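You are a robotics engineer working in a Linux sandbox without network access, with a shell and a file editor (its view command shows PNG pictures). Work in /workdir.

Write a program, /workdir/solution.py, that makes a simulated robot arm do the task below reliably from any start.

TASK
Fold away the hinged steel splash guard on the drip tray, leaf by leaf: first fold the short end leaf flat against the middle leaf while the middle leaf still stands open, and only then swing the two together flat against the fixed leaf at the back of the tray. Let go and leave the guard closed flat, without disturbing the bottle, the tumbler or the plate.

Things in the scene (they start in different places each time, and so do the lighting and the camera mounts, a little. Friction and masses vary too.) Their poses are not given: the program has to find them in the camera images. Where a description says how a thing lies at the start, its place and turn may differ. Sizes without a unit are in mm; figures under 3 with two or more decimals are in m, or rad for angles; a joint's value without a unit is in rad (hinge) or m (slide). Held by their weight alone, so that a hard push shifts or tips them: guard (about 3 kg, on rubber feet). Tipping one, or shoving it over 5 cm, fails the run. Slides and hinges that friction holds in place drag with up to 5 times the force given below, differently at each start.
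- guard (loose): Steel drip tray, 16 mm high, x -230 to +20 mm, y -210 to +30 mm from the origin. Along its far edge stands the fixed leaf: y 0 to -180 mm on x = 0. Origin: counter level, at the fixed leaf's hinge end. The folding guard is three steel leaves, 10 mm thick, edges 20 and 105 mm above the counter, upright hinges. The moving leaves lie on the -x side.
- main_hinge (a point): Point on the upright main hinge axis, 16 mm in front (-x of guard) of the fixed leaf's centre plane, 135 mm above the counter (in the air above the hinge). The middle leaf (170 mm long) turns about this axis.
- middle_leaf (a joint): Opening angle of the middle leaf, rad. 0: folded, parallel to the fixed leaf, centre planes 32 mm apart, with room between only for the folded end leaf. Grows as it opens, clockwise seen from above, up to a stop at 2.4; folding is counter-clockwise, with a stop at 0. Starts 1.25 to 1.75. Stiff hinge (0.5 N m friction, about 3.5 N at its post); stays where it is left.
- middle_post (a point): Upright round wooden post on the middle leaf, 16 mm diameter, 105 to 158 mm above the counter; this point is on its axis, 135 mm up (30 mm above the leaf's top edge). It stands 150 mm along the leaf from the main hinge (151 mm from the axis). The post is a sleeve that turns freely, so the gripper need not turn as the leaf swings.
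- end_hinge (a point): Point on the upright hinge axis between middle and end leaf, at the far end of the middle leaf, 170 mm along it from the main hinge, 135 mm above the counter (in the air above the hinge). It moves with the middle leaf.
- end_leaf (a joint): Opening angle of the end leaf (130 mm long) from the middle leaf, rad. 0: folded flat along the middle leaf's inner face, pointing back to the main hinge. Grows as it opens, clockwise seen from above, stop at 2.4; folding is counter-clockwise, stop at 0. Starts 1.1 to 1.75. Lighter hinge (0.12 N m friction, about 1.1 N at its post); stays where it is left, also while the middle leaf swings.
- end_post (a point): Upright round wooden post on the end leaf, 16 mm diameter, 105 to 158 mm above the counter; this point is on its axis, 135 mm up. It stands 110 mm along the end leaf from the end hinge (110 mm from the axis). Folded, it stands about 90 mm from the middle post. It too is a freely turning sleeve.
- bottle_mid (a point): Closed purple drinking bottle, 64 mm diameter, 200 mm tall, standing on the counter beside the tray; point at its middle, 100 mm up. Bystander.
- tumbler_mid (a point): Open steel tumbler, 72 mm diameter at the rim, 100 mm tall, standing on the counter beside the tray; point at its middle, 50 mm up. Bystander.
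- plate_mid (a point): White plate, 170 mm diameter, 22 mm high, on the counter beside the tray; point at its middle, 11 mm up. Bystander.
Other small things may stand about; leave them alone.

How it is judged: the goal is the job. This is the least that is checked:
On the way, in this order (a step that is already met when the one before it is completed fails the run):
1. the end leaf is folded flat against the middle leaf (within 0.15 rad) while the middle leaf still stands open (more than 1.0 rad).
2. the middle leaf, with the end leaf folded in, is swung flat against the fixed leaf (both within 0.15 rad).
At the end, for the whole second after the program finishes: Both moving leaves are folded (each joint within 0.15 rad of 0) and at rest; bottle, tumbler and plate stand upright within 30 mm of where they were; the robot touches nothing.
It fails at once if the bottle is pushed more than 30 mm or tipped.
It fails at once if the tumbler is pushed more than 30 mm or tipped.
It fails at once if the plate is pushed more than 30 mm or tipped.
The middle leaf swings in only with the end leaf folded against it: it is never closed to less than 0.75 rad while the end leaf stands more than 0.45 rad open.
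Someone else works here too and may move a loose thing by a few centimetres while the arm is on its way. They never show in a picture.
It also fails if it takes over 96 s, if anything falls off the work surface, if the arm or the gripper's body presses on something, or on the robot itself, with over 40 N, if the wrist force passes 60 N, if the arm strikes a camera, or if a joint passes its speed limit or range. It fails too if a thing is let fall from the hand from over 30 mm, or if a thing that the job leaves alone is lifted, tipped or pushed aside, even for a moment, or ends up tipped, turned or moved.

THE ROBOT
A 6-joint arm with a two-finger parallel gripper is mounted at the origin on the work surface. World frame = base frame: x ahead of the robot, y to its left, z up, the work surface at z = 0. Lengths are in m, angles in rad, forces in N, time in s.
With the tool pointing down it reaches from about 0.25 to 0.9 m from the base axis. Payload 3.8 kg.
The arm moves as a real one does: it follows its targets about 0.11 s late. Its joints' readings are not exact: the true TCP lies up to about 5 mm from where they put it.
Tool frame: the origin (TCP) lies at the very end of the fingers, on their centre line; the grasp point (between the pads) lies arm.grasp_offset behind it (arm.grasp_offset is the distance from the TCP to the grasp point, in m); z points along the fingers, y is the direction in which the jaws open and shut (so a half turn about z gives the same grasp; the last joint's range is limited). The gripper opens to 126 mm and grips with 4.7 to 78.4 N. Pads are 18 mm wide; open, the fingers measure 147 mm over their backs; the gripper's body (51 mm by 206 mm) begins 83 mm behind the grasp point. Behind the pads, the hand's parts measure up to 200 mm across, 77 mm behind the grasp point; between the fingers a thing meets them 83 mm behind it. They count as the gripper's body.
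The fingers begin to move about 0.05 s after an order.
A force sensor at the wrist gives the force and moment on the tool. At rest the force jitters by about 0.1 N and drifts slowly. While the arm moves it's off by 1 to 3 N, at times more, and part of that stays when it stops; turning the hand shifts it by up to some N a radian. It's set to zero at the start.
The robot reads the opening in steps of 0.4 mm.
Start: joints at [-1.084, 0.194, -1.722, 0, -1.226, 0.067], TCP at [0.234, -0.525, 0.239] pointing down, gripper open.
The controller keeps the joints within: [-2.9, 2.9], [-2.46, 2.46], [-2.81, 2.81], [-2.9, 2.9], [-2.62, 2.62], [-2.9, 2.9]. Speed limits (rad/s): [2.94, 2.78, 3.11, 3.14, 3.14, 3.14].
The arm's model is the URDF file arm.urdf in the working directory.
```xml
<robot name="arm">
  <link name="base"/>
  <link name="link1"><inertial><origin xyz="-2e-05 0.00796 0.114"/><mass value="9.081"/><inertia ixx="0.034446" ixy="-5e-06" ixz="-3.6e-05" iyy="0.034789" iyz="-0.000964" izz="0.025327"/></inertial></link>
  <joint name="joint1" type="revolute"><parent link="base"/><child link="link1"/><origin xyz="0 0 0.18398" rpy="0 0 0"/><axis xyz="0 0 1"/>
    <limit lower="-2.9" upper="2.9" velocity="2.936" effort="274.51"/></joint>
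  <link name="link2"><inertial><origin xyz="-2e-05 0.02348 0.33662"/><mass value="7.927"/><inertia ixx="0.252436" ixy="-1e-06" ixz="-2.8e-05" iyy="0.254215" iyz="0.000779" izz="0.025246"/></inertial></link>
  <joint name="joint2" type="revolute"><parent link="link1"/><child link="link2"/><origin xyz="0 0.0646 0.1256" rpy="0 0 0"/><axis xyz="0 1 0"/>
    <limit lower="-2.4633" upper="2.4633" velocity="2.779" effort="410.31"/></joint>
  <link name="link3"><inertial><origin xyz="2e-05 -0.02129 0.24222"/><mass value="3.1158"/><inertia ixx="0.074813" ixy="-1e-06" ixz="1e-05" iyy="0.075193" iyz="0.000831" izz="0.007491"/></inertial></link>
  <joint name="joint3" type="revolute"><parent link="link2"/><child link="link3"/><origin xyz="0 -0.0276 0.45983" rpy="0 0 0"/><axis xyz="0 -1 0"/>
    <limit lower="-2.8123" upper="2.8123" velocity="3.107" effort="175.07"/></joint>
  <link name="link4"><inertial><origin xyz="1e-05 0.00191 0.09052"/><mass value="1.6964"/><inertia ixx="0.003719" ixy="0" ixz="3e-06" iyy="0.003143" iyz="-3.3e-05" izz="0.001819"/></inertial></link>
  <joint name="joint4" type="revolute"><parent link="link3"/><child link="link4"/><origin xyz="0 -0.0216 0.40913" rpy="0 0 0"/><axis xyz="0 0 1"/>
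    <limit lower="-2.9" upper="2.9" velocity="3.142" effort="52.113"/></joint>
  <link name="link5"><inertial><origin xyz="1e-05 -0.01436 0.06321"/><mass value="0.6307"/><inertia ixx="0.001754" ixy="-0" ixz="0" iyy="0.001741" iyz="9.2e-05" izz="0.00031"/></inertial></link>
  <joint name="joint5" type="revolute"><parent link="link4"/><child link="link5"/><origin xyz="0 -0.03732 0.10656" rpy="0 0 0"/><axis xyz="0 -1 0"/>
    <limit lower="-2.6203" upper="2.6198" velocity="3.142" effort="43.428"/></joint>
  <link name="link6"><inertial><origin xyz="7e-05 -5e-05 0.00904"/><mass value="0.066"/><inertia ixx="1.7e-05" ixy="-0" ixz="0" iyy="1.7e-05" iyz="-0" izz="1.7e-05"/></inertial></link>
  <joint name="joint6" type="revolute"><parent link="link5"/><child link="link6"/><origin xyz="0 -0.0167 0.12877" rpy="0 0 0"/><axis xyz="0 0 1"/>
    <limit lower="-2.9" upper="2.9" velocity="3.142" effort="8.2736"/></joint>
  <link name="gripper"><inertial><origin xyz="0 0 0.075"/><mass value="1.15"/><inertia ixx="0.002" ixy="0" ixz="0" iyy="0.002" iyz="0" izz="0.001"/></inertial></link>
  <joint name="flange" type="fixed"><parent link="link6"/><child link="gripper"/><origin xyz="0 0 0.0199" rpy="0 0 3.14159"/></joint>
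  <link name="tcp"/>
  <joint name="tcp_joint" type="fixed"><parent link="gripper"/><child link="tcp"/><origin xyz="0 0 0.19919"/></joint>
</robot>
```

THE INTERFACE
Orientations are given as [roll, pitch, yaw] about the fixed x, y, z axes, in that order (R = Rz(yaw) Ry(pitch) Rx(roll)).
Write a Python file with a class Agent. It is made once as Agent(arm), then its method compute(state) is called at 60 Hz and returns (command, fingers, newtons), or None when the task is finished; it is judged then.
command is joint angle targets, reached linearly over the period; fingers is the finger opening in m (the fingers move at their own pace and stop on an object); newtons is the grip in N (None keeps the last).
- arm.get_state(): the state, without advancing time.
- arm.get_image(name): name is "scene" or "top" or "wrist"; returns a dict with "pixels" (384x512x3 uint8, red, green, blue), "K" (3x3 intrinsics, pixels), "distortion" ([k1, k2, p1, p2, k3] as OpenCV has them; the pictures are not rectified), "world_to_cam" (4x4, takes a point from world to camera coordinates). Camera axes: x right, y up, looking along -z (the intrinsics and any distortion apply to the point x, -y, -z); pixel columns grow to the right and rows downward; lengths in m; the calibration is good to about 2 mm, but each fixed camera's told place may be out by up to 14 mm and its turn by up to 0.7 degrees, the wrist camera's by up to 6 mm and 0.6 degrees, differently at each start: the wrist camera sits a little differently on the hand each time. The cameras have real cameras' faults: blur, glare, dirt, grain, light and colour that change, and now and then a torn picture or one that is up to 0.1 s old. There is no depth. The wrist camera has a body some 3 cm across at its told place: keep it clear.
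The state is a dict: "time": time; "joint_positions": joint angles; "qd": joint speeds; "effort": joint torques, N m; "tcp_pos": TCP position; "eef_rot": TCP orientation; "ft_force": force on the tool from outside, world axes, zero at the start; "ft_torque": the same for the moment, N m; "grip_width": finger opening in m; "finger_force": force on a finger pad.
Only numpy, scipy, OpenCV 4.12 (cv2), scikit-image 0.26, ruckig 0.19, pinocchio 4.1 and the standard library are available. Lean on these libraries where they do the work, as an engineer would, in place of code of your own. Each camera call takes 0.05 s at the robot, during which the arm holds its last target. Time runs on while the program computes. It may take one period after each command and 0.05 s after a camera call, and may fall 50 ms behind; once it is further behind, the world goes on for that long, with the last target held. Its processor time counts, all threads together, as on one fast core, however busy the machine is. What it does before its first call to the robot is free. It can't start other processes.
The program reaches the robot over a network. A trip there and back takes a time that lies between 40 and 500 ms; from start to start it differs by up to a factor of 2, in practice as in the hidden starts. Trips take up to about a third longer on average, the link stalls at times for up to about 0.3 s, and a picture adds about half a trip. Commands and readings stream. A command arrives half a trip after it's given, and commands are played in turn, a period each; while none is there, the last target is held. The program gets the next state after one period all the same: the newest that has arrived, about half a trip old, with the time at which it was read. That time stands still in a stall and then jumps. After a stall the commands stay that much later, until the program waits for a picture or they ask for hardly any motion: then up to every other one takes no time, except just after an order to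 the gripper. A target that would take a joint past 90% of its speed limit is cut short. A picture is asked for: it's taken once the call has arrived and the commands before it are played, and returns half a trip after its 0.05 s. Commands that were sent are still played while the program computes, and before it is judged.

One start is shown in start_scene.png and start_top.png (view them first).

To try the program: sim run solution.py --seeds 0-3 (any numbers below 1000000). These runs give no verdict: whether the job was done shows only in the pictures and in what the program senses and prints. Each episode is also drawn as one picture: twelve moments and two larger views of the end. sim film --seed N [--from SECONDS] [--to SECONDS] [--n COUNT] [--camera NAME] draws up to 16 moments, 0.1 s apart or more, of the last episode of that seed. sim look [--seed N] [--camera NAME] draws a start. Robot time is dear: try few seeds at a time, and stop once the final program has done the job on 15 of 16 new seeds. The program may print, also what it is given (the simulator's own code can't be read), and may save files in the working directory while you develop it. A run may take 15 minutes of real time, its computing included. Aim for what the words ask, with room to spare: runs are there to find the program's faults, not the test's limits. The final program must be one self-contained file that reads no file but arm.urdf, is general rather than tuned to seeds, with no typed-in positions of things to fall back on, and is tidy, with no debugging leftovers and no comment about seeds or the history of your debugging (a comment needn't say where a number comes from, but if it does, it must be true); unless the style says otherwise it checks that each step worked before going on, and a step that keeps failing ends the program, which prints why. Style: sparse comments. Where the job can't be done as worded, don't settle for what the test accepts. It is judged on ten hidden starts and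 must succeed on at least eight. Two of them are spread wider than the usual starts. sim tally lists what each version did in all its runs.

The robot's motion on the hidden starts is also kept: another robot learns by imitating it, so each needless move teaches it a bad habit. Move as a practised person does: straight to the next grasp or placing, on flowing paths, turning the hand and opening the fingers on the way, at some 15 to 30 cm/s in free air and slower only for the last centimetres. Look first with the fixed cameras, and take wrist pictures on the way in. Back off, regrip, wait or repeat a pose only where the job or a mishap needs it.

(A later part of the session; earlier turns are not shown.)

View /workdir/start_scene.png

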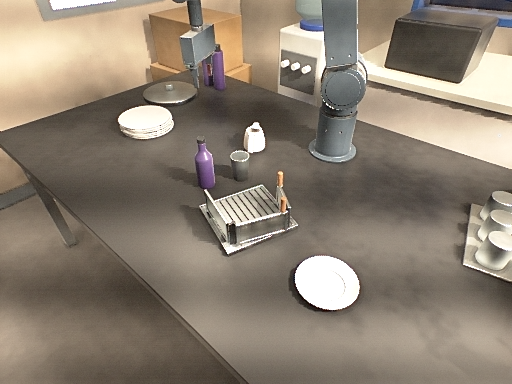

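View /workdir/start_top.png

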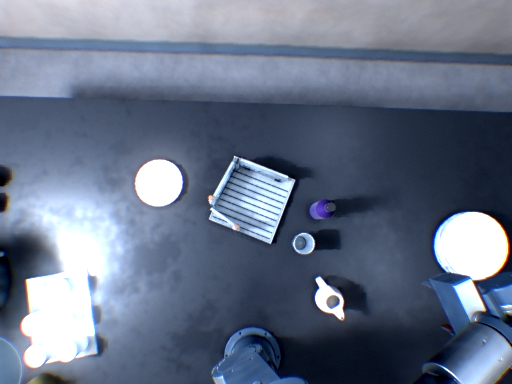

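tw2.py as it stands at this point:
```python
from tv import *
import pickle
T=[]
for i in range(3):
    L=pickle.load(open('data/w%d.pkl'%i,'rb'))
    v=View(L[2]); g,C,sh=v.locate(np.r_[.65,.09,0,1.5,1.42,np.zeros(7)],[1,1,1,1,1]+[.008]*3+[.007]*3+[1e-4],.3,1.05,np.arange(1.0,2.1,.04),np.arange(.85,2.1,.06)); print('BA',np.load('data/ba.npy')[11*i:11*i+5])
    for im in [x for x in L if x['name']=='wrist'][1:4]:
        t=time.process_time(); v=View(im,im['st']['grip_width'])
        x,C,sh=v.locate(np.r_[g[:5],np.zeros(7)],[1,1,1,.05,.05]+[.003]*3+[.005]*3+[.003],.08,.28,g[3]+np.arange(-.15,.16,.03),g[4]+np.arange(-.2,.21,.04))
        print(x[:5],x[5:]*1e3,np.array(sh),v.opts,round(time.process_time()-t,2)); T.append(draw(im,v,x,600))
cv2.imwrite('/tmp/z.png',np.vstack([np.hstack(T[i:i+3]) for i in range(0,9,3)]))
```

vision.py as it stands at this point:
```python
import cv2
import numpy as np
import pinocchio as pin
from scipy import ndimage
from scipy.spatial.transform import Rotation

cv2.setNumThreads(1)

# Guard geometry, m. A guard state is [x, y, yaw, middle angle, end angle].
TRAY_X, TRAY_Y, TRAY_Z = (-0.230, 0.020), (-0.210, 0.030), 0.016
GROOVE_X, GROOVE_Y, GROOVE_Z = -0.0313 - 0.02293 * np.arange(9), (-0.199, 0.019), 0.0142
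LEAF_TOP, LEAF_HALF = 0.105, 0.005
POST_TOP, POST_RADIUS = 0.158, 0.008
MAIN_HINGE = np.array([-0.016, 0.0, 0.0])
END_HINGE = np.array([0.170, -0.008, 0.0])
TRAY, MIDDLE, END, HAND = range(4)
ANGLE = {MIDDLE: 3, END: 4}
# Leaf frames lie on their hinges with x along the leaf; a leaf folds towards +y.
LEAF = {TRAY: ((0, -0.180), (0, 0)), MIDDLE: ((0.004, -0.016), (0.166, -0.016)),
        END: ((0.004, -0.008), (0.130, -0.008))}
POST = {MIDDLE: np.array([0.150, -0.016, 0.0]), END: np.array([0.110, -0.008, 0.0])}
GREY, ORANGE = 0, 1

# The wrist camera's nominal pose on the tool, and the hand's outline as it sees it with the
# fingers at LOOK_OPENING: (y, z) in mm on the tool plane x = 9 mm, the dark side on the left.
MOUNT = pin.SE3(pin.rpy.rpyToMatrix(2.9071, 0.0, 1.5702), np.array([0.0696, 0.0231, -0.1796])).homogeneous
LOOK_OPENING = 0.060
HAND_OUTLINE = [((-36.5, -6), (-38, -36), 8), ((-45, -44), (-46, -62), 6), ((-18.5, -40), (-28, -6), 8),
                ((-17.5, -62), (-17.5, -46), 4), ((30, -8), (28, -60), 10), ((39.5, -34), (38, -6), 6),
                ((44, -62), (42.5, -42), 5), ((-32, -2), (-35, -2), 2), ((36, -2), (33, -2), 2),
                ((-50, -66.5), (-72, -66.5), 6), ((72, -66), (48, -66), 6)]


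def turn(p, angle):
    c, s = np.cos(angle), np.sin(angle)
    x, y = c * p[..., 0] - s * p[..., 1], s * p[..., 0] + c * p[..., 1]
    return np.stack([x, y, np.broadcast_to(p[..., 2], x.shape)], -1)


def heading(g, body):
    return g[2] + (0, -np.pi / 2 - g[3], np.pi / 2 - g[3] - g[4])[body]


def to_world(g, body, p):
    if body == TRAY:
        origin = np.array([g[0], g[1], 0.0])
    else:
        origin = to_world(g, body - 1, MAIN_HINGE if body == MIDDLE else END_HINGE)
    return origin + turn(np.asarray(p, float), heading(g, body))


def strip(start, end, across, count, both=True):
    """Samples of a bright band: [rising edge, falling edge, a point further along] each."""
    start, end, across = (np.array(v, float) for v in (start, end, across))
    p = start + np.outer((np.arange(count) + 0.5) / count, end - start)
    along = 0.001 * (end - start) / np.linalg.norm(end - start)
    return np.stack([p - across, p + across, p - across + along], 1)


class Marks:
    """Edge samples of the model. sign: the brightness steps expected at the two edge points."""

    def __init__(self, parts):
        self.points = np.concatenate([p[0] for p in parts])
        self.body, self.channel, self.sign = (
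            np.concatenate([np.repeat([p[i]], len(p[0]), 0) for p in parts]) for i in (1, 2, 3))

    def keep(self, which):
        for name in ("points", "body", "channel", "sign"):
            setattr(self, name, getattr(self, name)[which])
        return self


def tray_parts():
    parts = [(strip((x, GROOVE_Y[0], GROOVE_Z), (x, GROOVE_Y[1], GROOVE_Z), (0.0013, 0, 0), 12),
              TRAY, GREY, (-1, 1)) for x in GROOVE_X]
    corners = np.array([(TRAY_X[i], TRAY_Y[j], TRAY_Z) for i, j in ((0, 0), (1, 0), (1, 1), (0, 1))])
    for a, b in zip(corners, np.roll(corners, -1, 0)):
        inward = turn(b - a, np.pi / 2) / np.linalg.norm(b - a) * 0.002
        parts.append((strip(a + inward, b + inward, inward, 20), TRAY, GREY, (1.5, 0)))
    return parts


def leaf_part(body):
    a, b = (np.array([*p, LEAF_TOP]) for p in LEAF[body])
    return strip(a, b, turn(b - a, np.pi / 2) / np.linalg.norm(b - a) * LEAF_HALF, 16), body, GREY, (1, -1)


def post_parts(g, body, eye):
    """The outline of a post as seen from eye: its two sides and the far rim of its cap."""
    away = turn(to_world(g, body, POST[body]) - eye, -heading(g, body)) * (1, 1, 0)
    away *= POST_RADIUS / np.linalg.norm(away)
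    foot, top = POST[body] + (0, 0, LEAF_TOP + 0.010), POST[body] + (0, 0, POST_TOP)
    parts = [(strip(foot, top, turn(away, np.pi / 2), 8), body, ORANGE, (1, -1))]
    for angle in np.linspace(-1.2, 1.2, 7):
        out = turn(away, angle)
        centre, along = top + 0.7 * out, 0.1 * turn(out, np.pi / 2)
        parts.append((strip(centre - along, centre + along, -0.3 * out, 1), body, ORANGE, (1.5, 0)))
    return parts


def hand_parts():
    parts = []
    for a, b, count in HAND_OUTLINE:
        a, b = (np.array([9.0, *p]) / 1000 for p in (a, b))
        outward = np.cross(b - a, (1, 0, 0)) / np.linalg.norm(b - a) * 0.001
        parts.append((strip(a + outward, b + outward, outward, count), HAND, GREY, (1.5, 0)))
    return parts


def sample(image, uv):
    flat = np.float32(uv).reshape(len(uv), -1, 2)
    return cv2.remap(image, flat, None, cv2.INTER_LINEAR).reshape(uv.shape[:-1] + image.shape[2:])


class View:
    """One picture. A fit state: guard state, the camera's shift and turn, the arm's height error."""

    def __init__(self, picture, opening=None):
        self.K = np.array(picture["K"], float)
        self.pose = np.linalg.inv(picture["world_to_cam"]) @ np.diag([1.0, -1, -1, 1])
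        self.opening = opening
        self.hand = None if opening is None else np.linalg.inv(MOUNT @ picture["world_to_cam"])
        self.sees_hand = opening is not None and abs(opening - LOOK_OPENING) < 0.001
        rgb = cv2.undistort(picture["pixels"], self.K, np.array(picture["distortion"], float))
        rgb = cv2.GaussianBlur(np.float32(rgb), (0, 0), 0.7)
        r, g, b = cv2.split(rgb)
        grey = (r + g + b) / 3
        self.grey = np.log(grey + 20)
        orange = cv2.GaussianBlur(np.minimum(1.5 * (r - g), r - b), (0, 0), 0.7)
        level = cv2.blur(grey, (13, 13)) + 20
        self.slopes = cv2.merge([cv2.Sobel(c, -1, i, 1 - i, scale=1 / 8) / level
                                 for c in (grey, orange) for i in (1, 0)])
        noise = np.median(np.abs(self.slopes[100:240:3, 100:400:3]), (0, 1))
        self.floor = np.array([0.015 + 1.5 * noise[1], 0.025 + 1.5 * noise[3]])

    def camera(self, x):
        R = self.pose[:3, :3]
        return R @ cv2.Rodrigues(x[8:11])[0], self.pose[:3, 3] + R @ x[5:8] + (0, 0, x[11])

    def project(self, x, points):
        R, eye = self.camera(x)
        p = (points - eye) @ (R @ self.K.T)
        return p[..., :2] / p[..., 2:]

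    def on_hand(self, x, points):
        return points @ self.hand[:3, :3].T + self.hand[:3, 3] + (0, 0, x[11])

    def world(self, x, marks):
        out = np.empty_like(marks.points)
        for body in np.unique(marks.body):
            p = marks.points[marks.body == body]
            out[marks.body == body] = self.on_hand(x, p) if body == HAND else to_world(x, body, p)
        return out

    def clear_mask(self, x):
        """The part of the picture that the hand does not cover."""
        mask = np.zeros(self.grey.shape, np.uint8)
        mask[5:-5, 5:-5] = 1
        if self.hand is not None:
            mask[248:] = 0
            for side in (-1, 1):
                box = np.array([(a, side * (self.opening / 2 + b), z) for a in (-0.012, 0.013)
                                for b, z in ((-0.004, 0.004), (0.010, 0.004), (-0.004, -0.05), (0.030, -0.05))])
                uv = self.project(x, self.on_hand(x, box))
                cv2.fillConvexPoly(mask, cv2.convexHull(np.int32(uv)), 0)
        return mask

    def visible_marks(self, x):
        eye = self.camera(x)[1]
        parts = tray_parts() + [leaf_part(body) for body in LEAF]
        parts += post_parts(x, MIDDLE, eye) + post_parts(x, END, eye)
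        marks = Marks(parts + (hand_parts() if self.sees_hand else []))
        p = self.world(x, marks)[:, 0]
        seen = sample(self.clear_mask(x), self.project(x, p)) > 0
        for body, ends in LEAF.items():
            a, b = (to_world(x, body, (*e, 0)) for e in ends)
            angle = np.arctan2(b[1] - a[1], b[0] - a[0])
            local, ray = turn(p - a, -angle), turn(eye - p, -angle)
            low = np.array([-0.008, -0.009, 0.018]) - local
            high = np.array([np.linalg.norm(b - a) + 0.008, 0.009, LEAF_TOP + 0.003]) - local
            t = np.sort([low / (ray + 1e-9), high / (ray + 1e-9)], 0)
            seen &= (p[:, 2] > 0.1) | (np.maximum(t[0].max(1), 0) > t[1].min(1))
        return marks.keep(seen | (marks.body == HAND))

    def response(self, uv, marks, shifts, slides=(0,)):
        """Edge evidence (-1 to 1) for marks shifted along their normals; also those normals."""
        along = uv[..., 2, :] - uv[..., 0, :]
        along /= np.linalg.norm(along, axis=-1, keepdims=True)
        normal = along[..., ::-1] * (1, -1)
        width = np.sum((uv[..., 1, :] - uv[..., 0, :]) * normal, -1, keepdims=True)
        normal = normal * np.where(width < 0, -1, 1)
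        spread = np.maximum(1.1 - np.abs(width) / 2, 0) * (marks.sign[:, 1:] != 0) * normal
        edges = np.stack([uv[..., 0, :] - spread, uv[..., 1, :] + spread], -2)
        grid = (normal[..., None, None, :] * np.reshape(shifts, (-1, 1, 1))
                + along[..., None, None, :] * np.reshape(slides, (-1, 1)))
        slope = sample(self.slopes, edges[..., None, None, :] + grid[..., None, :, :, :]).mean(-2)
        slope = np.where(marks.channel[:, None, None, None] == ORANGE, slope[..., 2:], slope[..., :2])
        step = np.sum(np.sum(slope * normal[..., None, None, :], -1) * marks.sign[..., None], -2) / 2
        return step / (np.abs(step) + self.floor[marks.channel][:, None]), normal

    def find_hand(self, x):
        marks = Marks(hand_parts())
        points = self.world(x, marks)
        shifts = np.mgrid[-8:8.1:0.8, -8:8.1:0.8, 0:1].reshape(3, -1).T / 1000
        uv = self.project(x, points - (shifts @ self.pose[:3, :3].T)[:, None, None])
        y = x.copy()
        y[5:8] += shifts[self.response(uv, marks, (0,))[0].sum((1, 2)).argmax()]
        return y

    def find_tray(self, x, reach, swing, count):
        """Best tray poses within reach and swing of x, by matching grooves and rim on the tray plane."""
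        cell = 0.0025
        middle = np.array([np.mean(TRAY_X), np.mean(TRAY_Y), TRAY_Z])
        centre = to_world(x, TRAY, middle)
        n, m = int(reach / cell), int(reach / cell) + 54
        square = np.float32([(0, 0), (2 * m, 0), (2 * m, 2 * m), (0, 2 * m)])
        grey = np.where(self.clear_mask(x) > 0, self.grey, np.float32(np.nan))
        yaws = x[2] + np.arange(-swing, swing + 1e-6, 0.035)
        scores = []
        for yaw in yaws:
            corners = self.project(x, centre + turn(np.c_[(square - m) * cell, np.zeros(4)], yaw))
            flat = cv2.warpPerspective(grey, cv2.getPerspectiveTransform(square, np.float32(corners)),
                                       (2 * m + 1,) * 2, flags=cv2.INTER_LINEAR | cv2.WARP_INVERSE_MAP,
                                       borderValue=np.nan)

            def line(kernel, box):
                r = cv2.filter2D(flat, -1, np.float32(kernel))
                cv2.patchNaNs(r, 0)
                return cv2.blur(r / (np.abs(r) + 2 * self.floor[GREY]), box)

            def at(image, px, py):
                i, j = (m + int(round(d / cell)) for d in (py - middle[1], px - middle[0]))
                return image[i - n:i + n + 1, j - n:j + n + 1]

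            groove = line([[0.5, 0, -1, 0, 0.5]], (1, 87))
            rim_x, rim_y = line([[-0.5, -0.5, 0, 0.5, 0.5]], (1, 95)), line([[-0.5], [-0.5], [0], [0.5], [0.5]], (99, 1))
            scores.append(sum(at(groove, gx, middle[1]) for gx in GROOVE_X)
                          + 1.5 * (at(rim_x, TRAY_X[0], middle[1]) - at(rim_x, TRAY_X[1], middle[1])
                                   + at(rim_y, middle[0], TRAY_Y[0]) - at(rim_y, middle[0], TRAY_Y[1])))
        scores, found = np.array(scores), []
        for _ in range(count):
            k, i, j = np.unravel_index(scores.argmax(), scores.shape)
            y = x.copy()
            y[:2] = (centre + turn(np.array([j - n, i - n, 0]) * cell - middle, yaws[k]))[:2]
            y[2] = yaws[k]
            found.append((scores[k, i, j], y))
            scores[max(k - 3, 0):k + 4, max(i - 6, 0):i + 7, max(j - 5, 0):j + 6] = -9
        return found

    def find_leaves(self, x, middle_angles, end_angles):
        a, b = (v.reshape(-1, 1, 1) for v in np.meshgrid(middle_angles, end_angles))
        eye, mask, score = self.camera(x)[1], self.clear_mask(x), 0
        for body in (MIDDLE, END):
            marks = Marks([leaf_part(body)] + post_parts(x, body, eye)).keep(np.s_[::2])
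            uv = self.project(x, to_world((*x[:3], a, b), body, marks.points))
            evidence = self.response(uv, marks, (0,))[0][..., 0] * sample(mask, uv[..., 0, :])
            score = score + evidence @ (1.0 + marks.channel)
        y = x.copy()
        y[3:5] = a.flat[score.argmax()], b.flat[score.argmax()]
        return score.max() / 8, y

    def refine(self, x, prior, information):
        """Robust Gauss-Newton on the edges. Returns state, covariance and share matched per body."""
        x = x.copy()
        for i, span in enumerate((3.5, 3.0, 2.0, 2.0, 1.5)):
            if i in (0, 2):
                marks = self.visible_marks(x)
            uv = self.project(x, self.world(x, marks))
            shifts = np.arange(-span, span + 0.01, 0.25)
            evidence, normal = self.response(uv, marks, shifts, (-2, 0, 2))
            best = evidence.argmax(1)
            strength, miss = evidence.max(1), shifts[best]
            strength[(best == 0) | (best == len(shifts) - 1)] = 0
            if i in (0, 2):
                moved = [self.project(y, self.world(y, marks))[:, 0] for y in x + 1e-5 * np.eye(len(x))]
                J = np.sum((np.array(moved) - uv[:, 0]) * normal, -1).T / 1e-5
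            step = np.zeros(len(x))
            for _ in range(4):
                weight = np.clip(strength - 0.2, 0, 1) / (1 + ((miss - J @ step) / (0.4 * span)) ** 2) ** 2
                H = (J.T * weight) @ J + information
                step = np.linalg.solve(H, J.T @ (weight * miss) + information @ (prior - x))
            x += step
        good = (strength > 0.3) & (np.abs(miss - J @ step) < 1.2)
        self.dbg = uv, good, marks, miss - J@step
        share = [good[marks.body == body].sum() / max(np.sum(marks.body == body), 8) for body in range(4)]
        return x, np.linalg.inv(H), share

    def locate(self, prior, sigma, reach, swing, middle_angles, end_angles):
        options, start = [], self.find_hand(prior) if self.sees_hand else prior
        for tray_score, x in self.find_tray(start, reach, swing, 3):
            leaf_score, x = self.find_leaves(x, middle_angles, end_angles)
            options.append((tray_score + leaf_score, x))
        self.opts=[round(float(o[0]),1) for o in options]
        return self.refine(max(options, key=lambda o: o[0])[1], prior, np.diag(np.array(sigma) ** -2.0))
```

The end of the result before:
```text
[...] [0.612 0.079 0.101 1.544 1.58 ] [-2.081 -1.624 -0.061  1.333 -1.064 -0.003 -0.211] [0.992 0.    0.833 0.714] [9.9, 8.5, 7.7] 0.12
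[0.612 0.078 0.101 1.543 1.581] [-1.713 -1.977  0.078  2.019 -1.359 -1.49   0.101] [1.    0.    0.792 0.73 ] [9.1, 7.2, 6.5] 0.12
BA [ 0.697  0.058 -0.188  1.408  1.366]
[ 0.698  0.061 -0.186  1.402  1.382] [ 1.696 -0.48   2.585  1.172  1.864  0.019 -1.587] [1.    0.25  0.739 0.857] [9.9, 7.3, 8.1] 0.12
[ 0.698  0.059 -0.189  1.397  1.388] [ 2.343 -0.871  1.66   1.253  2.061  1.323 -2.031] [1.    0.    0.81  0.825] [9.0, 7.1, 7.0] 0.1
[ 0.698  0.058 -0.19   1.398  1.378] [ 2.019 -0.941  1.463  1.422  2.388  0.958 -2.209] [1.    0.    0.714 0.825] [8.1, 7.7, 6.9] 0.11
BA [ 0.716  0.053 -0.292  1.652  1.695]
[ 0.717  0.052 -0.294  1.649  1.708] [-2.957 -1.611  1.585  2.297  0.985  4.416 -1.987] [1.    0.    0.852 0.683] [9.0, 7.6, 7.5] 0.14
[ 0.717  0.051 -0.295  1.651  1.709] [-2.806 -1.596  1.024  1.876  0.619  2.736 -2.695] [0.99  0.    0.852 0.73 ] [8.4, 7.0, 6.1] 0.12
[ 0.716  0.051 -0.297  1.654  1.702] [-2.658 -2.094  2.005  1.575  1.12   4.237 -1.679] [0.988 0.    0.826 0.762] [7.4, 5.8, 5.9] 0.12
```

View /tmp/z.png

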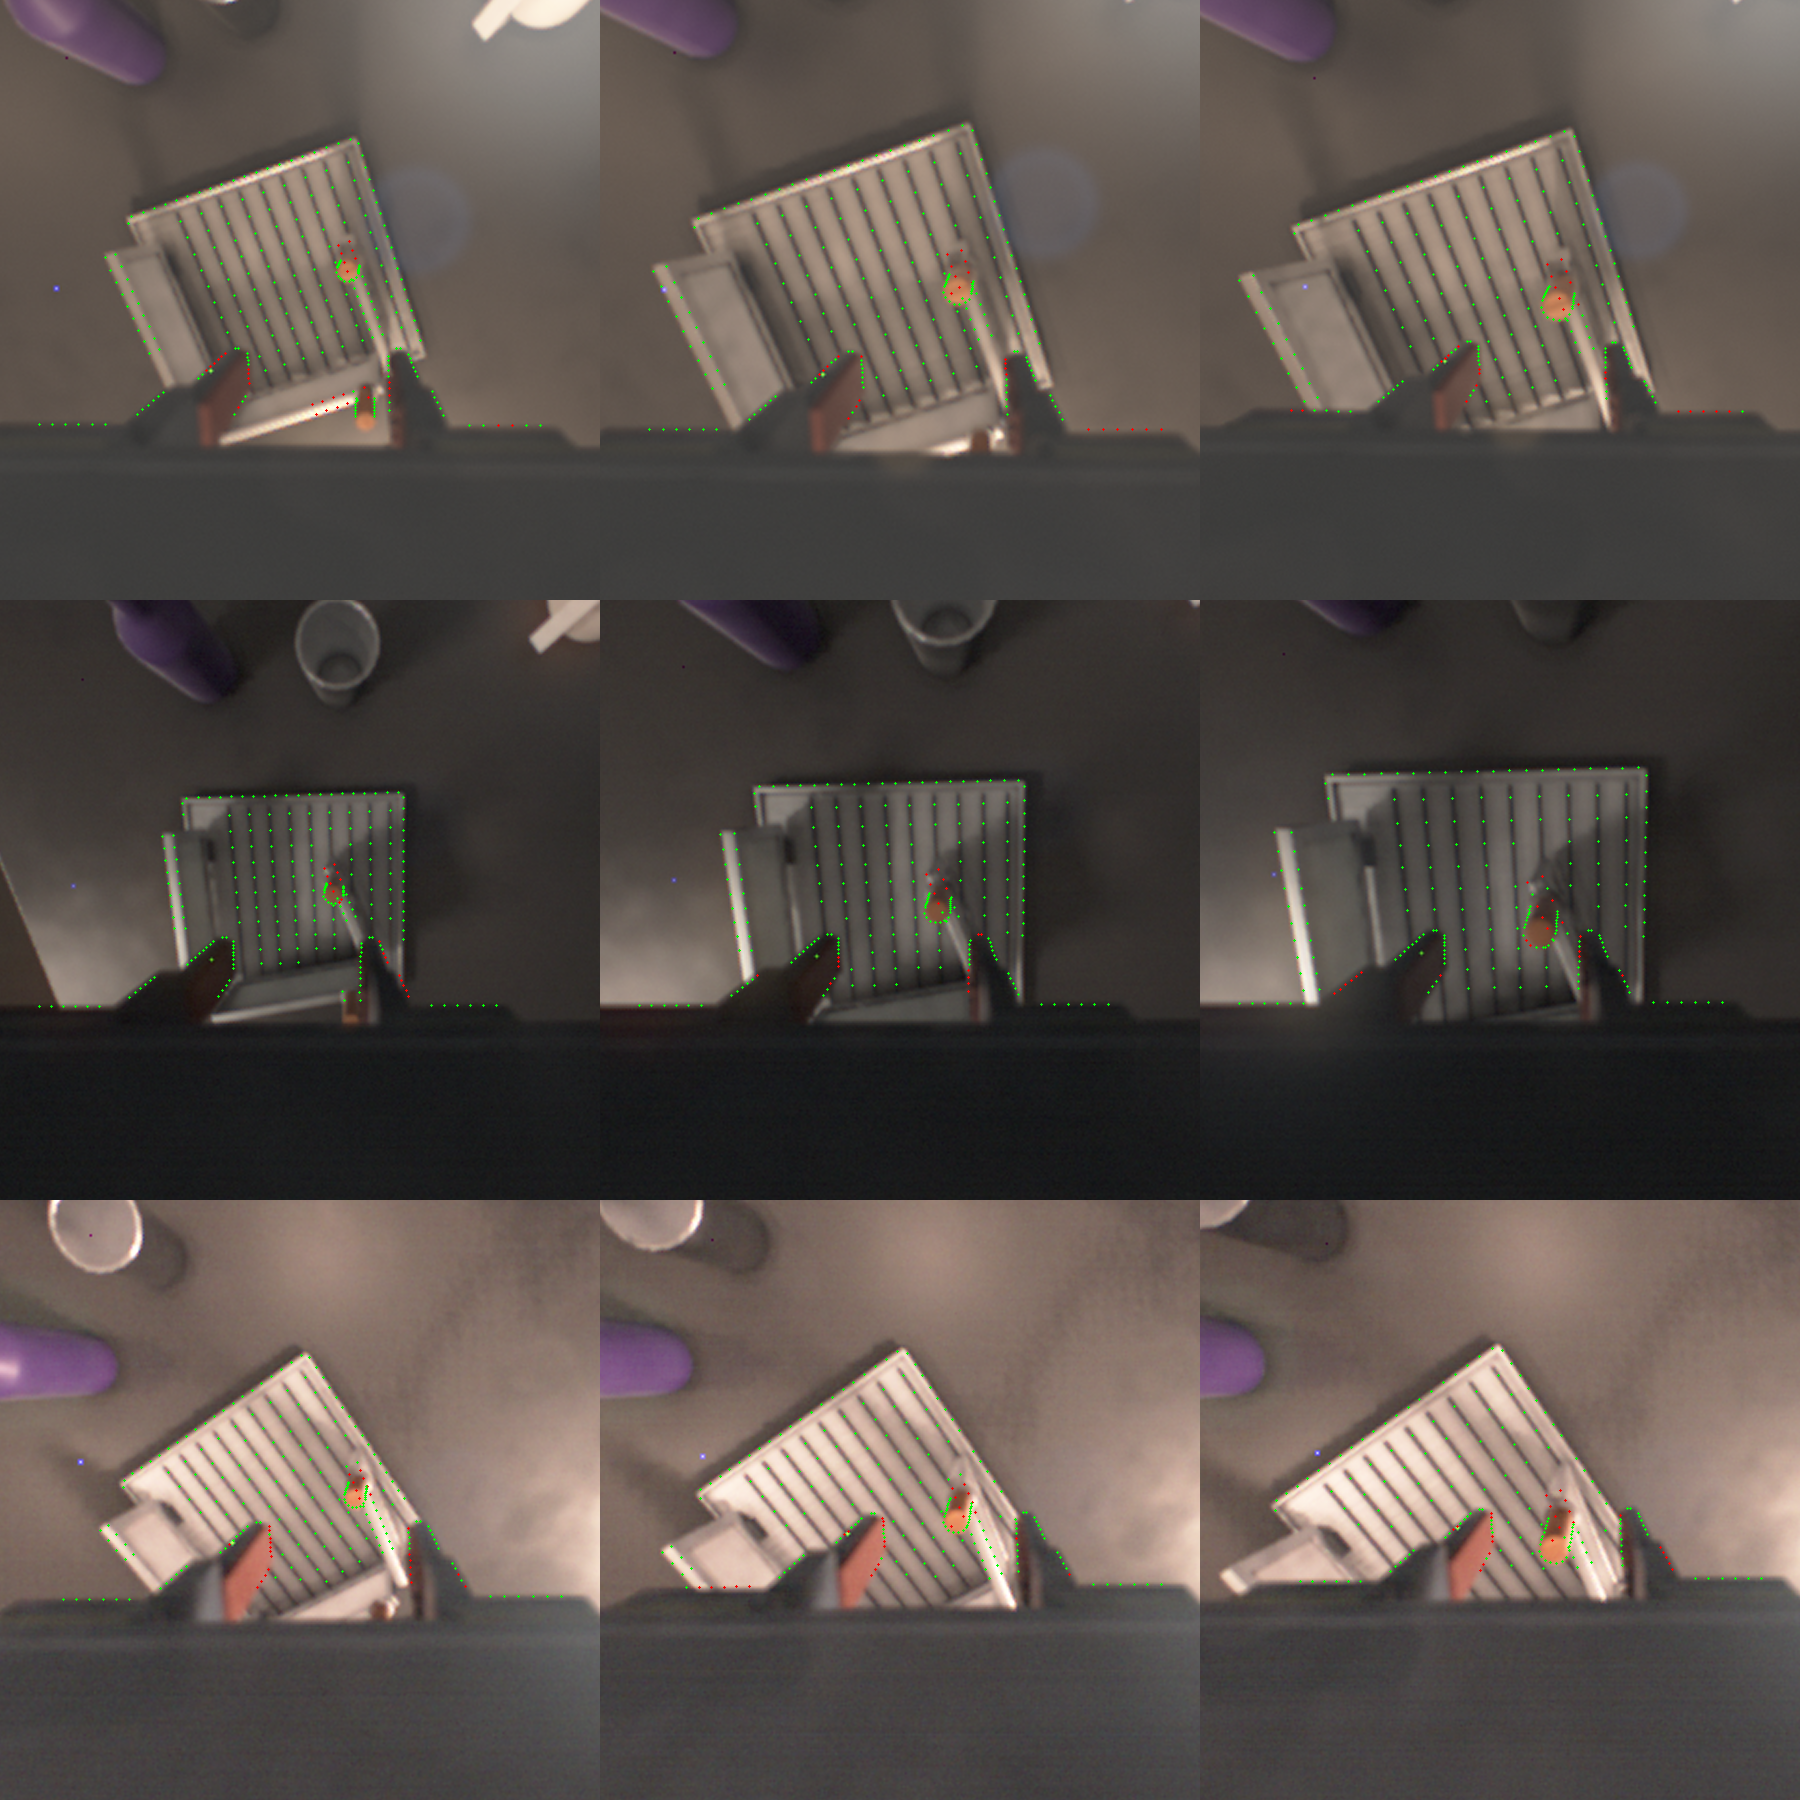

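```bash
cd /workdir; cat > control.py <<'E'


PERIOD = 1 / 60
GRASP_Z, LOOK_Z, LEAVE_Z = 0.117, 0.205, 0.200
GRIP = 12.0
FIXED_SIGMA = [0.008] * 3 + [0.007] * 3 + [1e-4]
WRIST_SIGMA = [0.003] * 3 + [0.005] * 3 + [0.003]


class Failure(Exception):
    pass


def progress(length, speed, acceleration=0.7, start_speed=0.0, end_speed=0.0):
    """Jerk-limited fractions of a path, one for each period."""
    ask, trajectory = ruckig.InputParameter(1), ruckig.Trajectory(1)
    ask.current_position, ask.current_velocity = [0.0], [start_speed]
    ask.target_position, ask.target_velocity = [length], [end_speed]
    ask.max_velocity, ask.max_acceleration, ask.max_jerk = [speed], [acceleration], [4.0]
    ruckig.Ruckig(1).calculate(ask, trajectory)
    times = np.linspace(0, trajectory.duration, int(trajectory.duration / PERIOD) + 2)[1:]
    return [trajectory.at_time(t)[0][0] / length for t in times]


class Agent:
    def __init__(self, arm):
        self.arm = arm
        self.model = pin.buildModelFromUrdf("arm.urdf")
        self.data = self.model.createData()
        self.tcp = self.model.getFrameId("tcp")
        self.script = self.run()

    def compute(self, state):
        self.state = state
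        try:
            return next(self.script, None)
        except Failure as why:
            print("Stopped:", why)
            return None

    def command(self, pose):
        """Command for a downward tool pose [x, y, z, yaw]."""
        goal = pin.SE3(pin.rpy.rpyToMatrix(np.pi, 0.0, pose[3]), np.array(pose[:3]))
        q = self.q.copy()
        for _ in range(2):
            J = pin.computeFrameJacobian(self.model, self.data, q, self.tcp)
            pin.framesForwardKinematics(self.model, self.data, q)
            q += np.linalg.solve(J, pin.log(self.data.oMf[self.tcp].actInv(goal)).vector)
        self.q, self.pose = q, np.array(pose)
        return q, self.opening, GRIP

    def hold(self, seconds):
        for _ in range(round(seconds / PERIOD)):
            yield self.command(self.pose)

    def move(self, poses, speed):
        curve = BPoly(np.array([self.pose, *poses])[:, None], [0, 1])
        u = np.linspace(0, 1, 100)
        s = np.r_[0, np.cumsum(np.linalg.norm(np.diff(curve(u), axis=0) * (1, 1, 1, 0.1), axis=1))]
        for f in progress(s[-1], speed):
            yield self.command(curve(np.interp(f * s[-1], s, u)))

    def post_pose(self, body, z, angle=None):
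        g = self.x.copy()
        if angle is not None:
            g[ANGLE[body]] = angle
        return np.r_[to_world(g, body, POST[body])[:2], z, heading(g, body) + (np.pi if body == MIDDLE else 0)]

    def wrist_look(self, reach, swing, da, db):
        view = View(self.arm.get_image("wrist"), self.arm.get_state()["grip_width"])
        x = self.x
        x, C, share = view.locate(x, [1, 1, 1, .05, .05] + self.sig, reach, swing, x[3] + np.arange(-da, da + .01, .03), x[4] + np.arange(-db, db + .01, .04))
        self.x = x
        self.sig = [.0005] * 3 + [.002] * 3 + [.002]

    def fold(self, body):
        self.opening = 0.0
        yield from self.hold(1.0)
        a, r = self.x[ANGLE[body]], np.linalg.norm(POST[body])
        b, c = 0.008 / r, -0.003 / r
        for f in progress((a - b) * r, 0.12, 0.4, 0, 0.012):
            yield self.command(self.post_pose(body, GRASP_Z, a + f * (b - a)))
        for angle in np.arange(b, c, -0.012 * PERIOD / r)[1:]:
            yield self.command(self.post_pose(body, GRASP_Z, angle))
        self.x[ANGLE[body]] = 0
        yield from self.hold(0.5)
        self.wrist_look(0.02, 0.07, .15, .2)
        self.opening = 0.05
        yield from self.hold(0.6)
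        self.wrist_look(0.02, 0.07, .15, .2)

    def run(self):
        self.q = np.array(self.state["joint_positions"])
        self.pose = np.r_[self.state["tcp_pos"], self.state["eef_rot"][2]]
        self.opening = LOOK_OPENING
        self.sig = WRIST_SIGMA
        view = View(self.arm.get_image("scene"))
        x, C, share = view.locate(np.r_[.65, .09, 0, 1.5, 1.42, np.zeros(7)], [1] * 5 + FIXED_SIGMA, .3, 1.05, np.arange(1.0, 2.1, .04), np.arange(.85, 2.1, .06))
        self.x = np.r_[x[:5], np.zeros(7)]
        goal = self.post_pose(END, LOOK_Z)
        way = [self.pose + f * (goal - self.pose) for f in (0.3, 0.85)]
        way[0][2], way[1][2] = 0.28, 0.30
        yield from self.move(way + [goal], 0.28)
        yield from self.hold(0.15)
        self.wrist_look(0.08, 0.28, .15, .2)
        self.opening = 0.045
        yield from self.move([self.post_pose(END, 0.19), self.post_pose(END, 0.17), self.post_pose(END, GRASP_Z)], 0.15)
        yield from self.fold(END)
        yield from self.move([self.post_pose(MIDDLE, GRASP_Z)], 0.15)
        yield from self.fold(MIDDLE)
        yield from self.move([np.r_[self.pose[:2], LEAVE_Z, self.pose[3]]], 0.2)
        yield from self.hold(0.2)
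        self.wrist_look(0.02, 0.07, .15, .2)
E
cat > wrap.py <<'E'


import pickle, os, time
np.set_printoptions(precision=3,suppress=True,linewidth=170)
LOG={'st':[],'im':[],'fit':[]}
_loc=View.locate
def _locate(v,*a,**k):
    t=time.process_time(); r=_loc(v,*a,**k); LOG['fit'].append((a,k,r,v.opening,len(LOG['im'])-1))
    print('%.1f'%(LOG['st'][-1][0]['time'] if LOG['st'] else 0),LOG['im'][-1]['name'],r[0][:5],(r[0][5:]*1e3).round(1),np.array(r[-1]).round(2),'cpu %.2f'%(time.process_time()-t)); return r
View.locate=_locate
class Spy:
    def __init__(s,arm): s.a=arm; s.grasp_offset=arm.grasp_offset
    def get_state(s): return s.a.get_state()
    def get_image(s,n):
        im=s.a.get_image(n); LOG['im'].append(dict(im,name=n,st=s.a.get_state())); return im
Base=Agent
class Agent(Base):
    def __init__(s,arm): super().__init__(Spy(arm))
    def compute(s,st):
        r=super().compute(st); LOG['st'].append((st,s.pose.copy(),s.opening))
        if r is None:
            f='data/r%d.pkl'%(time.time()*100%1e7); pickle.dump(LOG,open(f,'wb')); print(f)
        return r
E
sed -i 's/^from scipy import ndimage/import ruckig\nfrom scipy.interpolate import BPoly/; /^from scipy.spatial/d' vision.py
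cat vision.py control.py wrap.py > dev.py; sim run dev.py --seeds 0-2
cat > pl.py <<'E'
import sys,pickle,numpy as np,cv2
rows=[]
for f in sys.argv[1:]:
    L=pickle.load(open(f,'rb'))['st']; t=np.array([s[0]['time'] for s in L]); F=np.array([s[0]['ft_force'] for s in L]); y=np.array([s[0]['eef_rot'][2] for s in L])
    rad=F[:,0]*np.cos(y)+F[:,1]*np.sin(y); tan=-F[:,0]*np.sin(y)+F[:,1]*np.cos(y)
    P=np.array([s[0]['tcp_pos'] for s in L]); sp=np.linalg.norm(P[6:]-P[:-6],axis=1)/np.maximum(t[6:]-t[:-6],.05); sp=np.r_[0,0,0,sp,0,0,0]
    im=np.full((420,1800,3),255,np.uint8); X=lambda t:40+t*1740/max(20,L[-1][0]['time']); Y=lambda v:230-v*6
    for v in range(-30,36,5): cv2.line(im,(40,Y(v)),(1800,Y(v)),(220,)*3); cv2.putText(im,str(v),(5,Y(v)+4),0,.4,0)
    for k in range(int(t[-1])+1): cv2.line(im,(int(X(k)),0),(int(X(k)),420),(220,)*3); cv2.putText(im,str(k),(int(X(k)),415),0,.4,0)
    for n,(v,c,nm) in enumerate(((rad,(0,0,255),'radial'),(tan,(0,150,0),'tangential'),(F[:,2],(255,0,0),'z'),(np.array([s[0]['grip_width'] for s in L])*500,(0,0,0),'width/2 mm'),(sp*100,(200,0,200),'cm/s'),(np.array([s[0]['finger_force'] for s in L]),(0,180,220),'pad'))):
        cv2.polylines(im,[np.int32(np.c_[X(t),Y(v)])],False,c,1,cv2.LINE_AA); cv2.putText(im,nm,(50+n*110,395),0,.5,c)
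    cv2.putText(im,f,(1500,20),0,.5,0); rows.append(im)
cv2.imwrite('/tmp/z.png',np.vstack(rows))
E
python pl.py $(ls -t data/r*.pkl|head -3)
```

View /tmp/z.png

```text
seed 0: ran (22.05 s, 0.41 s of it while the program computed)
  peaks (forces smoothed over 0.04 s; joint_speed as a share of its limit): {'wrist_N': 25.07, 'joint_speed': 0.37}
  printed:
    0.0 scene [ 0.713  0.055 -0.293  1.65   1.702] [-0.1  3.8  3.6 -5.5 -0.2  0.1 -0. ] [0.99 0.97 0.9  0.  ] cpu 0.51
    3.6 wrist [ 0.717  0.052 -0.296  1.647  1.71 ] [-2.7 -1.8  2.4  1.7  0.8  3.1 -1.6] [1.   0.   0.74 0.73] cpu 0.12
    9.6 wrist [ 0.716  0.052 -0.294  1.639  0.   ] [-2.7 -1.8  2.4  1.4  1.1  3.1 -1. ] [0.96 0.   0.   0.  ] cpu 0.06
    10.7 wrist [ 0.715  0.052 -0.293  1.621  0.017] [-2.7 -1.8  2.3  1.1  1.4  3.2 -0.8] [0.93 0.75 0.5  0.  ] cpu 0.07
    17.1 wrist [ 0.718  0.053 -0.287  0.028  0.017] [-2.7 -1.9  2.5  1.2  2.1  3.4 -3.9] [0.91 0.46 0.36 0.  ] cpu 0.05
    18.3 wrist [ 0.718  0.052 -0.287  0.015  0.003] [-2.7 -1.9  2.6  1.2  2.2  3.4 -4.5] [0.95 0.5  0.71 0.  ] cpu 0.04
    20.0 wrist [ 0.718  0.054 -0.288  0.01  -0.002] [-2.7 -1.9  2.6  1.2  2.1  3.4 -4.7] [0.99 0.45 0.74 0.  ] cpu 0.06
    data/r1588645.pkl
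seed 1: ran (19.78 s, 0.3 s of it while the program computed)
  peaks (forces smoothed over 0.04 s; joint_speed as a share of its limit): {'wrist_N': 18.42, 'joint_speed': 0.33}
  printed:
    0.0 scene [ 0.706  0.054 -0.184  1.409  1.345] [ 0.  -1.9 -1.7  2.9  1.6 -1.7  0. ] [1.   0.97 0.97 0.  ] cpu 0.49
    3.3 wrist [ 0.698  0.058 -0.188  1.394  1.385] [ 2.3 -0.9  0.6  2.2  1.7 -1.  -3.5] [1.   0.   0.89 0.86] cpu 0.08
    8.7 wrist [ 0.697  0.061 -0.184  1.394 -0.019] [ 2.3 -0.9  0.6  1.9  1.8 -1.  -3.1] [0.92 0.5  0.12 0.  ] cpu 0.05
    9.7 wrist [ 0.697  0.061 -0.184  1.378 -0.001] [ 2.3 -0.9  0.6  1.8  2.  -1.  -3.1] [0.92 0.5  0.67 0.  ] cpu 0.06
    15.5 wrist [ 0.7    0.062 -0.162  0.033 -0.001] [ 2.3 -0.9  0.6  1.5  2.  -1.  -4.5] [0.99 0.86 0.64 0.  ] cpu 0.05
    16.5 wrist [ 0.7    0.061 -0.162  0.034 -0.002] [ 2.3 -0.9  0.7  1.2  1.7 -1.  -4.7] [0.99 0.8  0.63 0.  ] cpu 0.06
    17.9 wrist [ 0.7    0.062 -0.163  0.035 -0.007] [ 2.3 -0.9  0.7  0.9  1.6 -1.1 -5.7] [0.99 0.9  0.65 0.  ] cpu 0.06
    data/r1588476.pkl
seed 2: ran (20.12 s, 0.4 s of it while the program computed)
  peaks (forces smoothed over 0.04 s; joint_speed as a share of its limit): {'wrist_N': 25.68, 'joint_speed': 0.34}
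  printed:
    0.0 scene [0.609 0.085 0.11  1.554 1.556] [-0.1 -4.  -3.7  5.1 -1.4  1.4  0. ] [1. 1. 1. 0.] cpu 0.58
    3.2 wrist [0.612 0.078 0.102 1.542 1.582] [-2.2 -2.2 -0.1  1.9 -0.9 -0.7 -0.1] [0.99 0.   0.86 0.71] cpu 0.11
    8.7 wrist [0.612 0.077 0.103 1.543 0.   ] [-2.2 -2.2 -0.   1.8 -1.  -0.7 -0.5] [0.94 0.62 0.   0.  ] cpu 0.06
    9.7 wrist [0.612 0.077 0.103 1.535 0.011] [-2.2 -2.2 -0.   1.6 -1.  -0.7 -0.7] [0.97 0.88 0.64 0.  ] cpu 0.06
    15.8 wrist [0.614 0.079 0.107 0.03  0.019] [-2.2 -2.3  0.   1.4 -1.  -0.7 -1.3] [0.91 0.62 0.29 0.  ] cpu 0.05
    16.8 wrist [ 0.614  0.079  0.108  0.006 -0.003] [-2.2 -2.3  0.   1.3 -1.2 -0.8 -1.7] [0.91 0.44 0.66 0.  ] cpu 0.04
    18.3 wrist [ 0.615  0.079  0.107  0.005 -0.012] [-2.2 -2.3  0.1  1.2 -1.4 -0.8 -2.3] [0.95 0.61 0.77 0.  ] cpu 0.07
    data/r1588430.pkl
seed 0 drawn, picture: /workdir/pics/film_22_0.png
seed 1 drawn, picture: /workdir/pics/film_22_1.png
seed 2 drawn, picture: /workdir/pics/film_22_2.png
3 run
```

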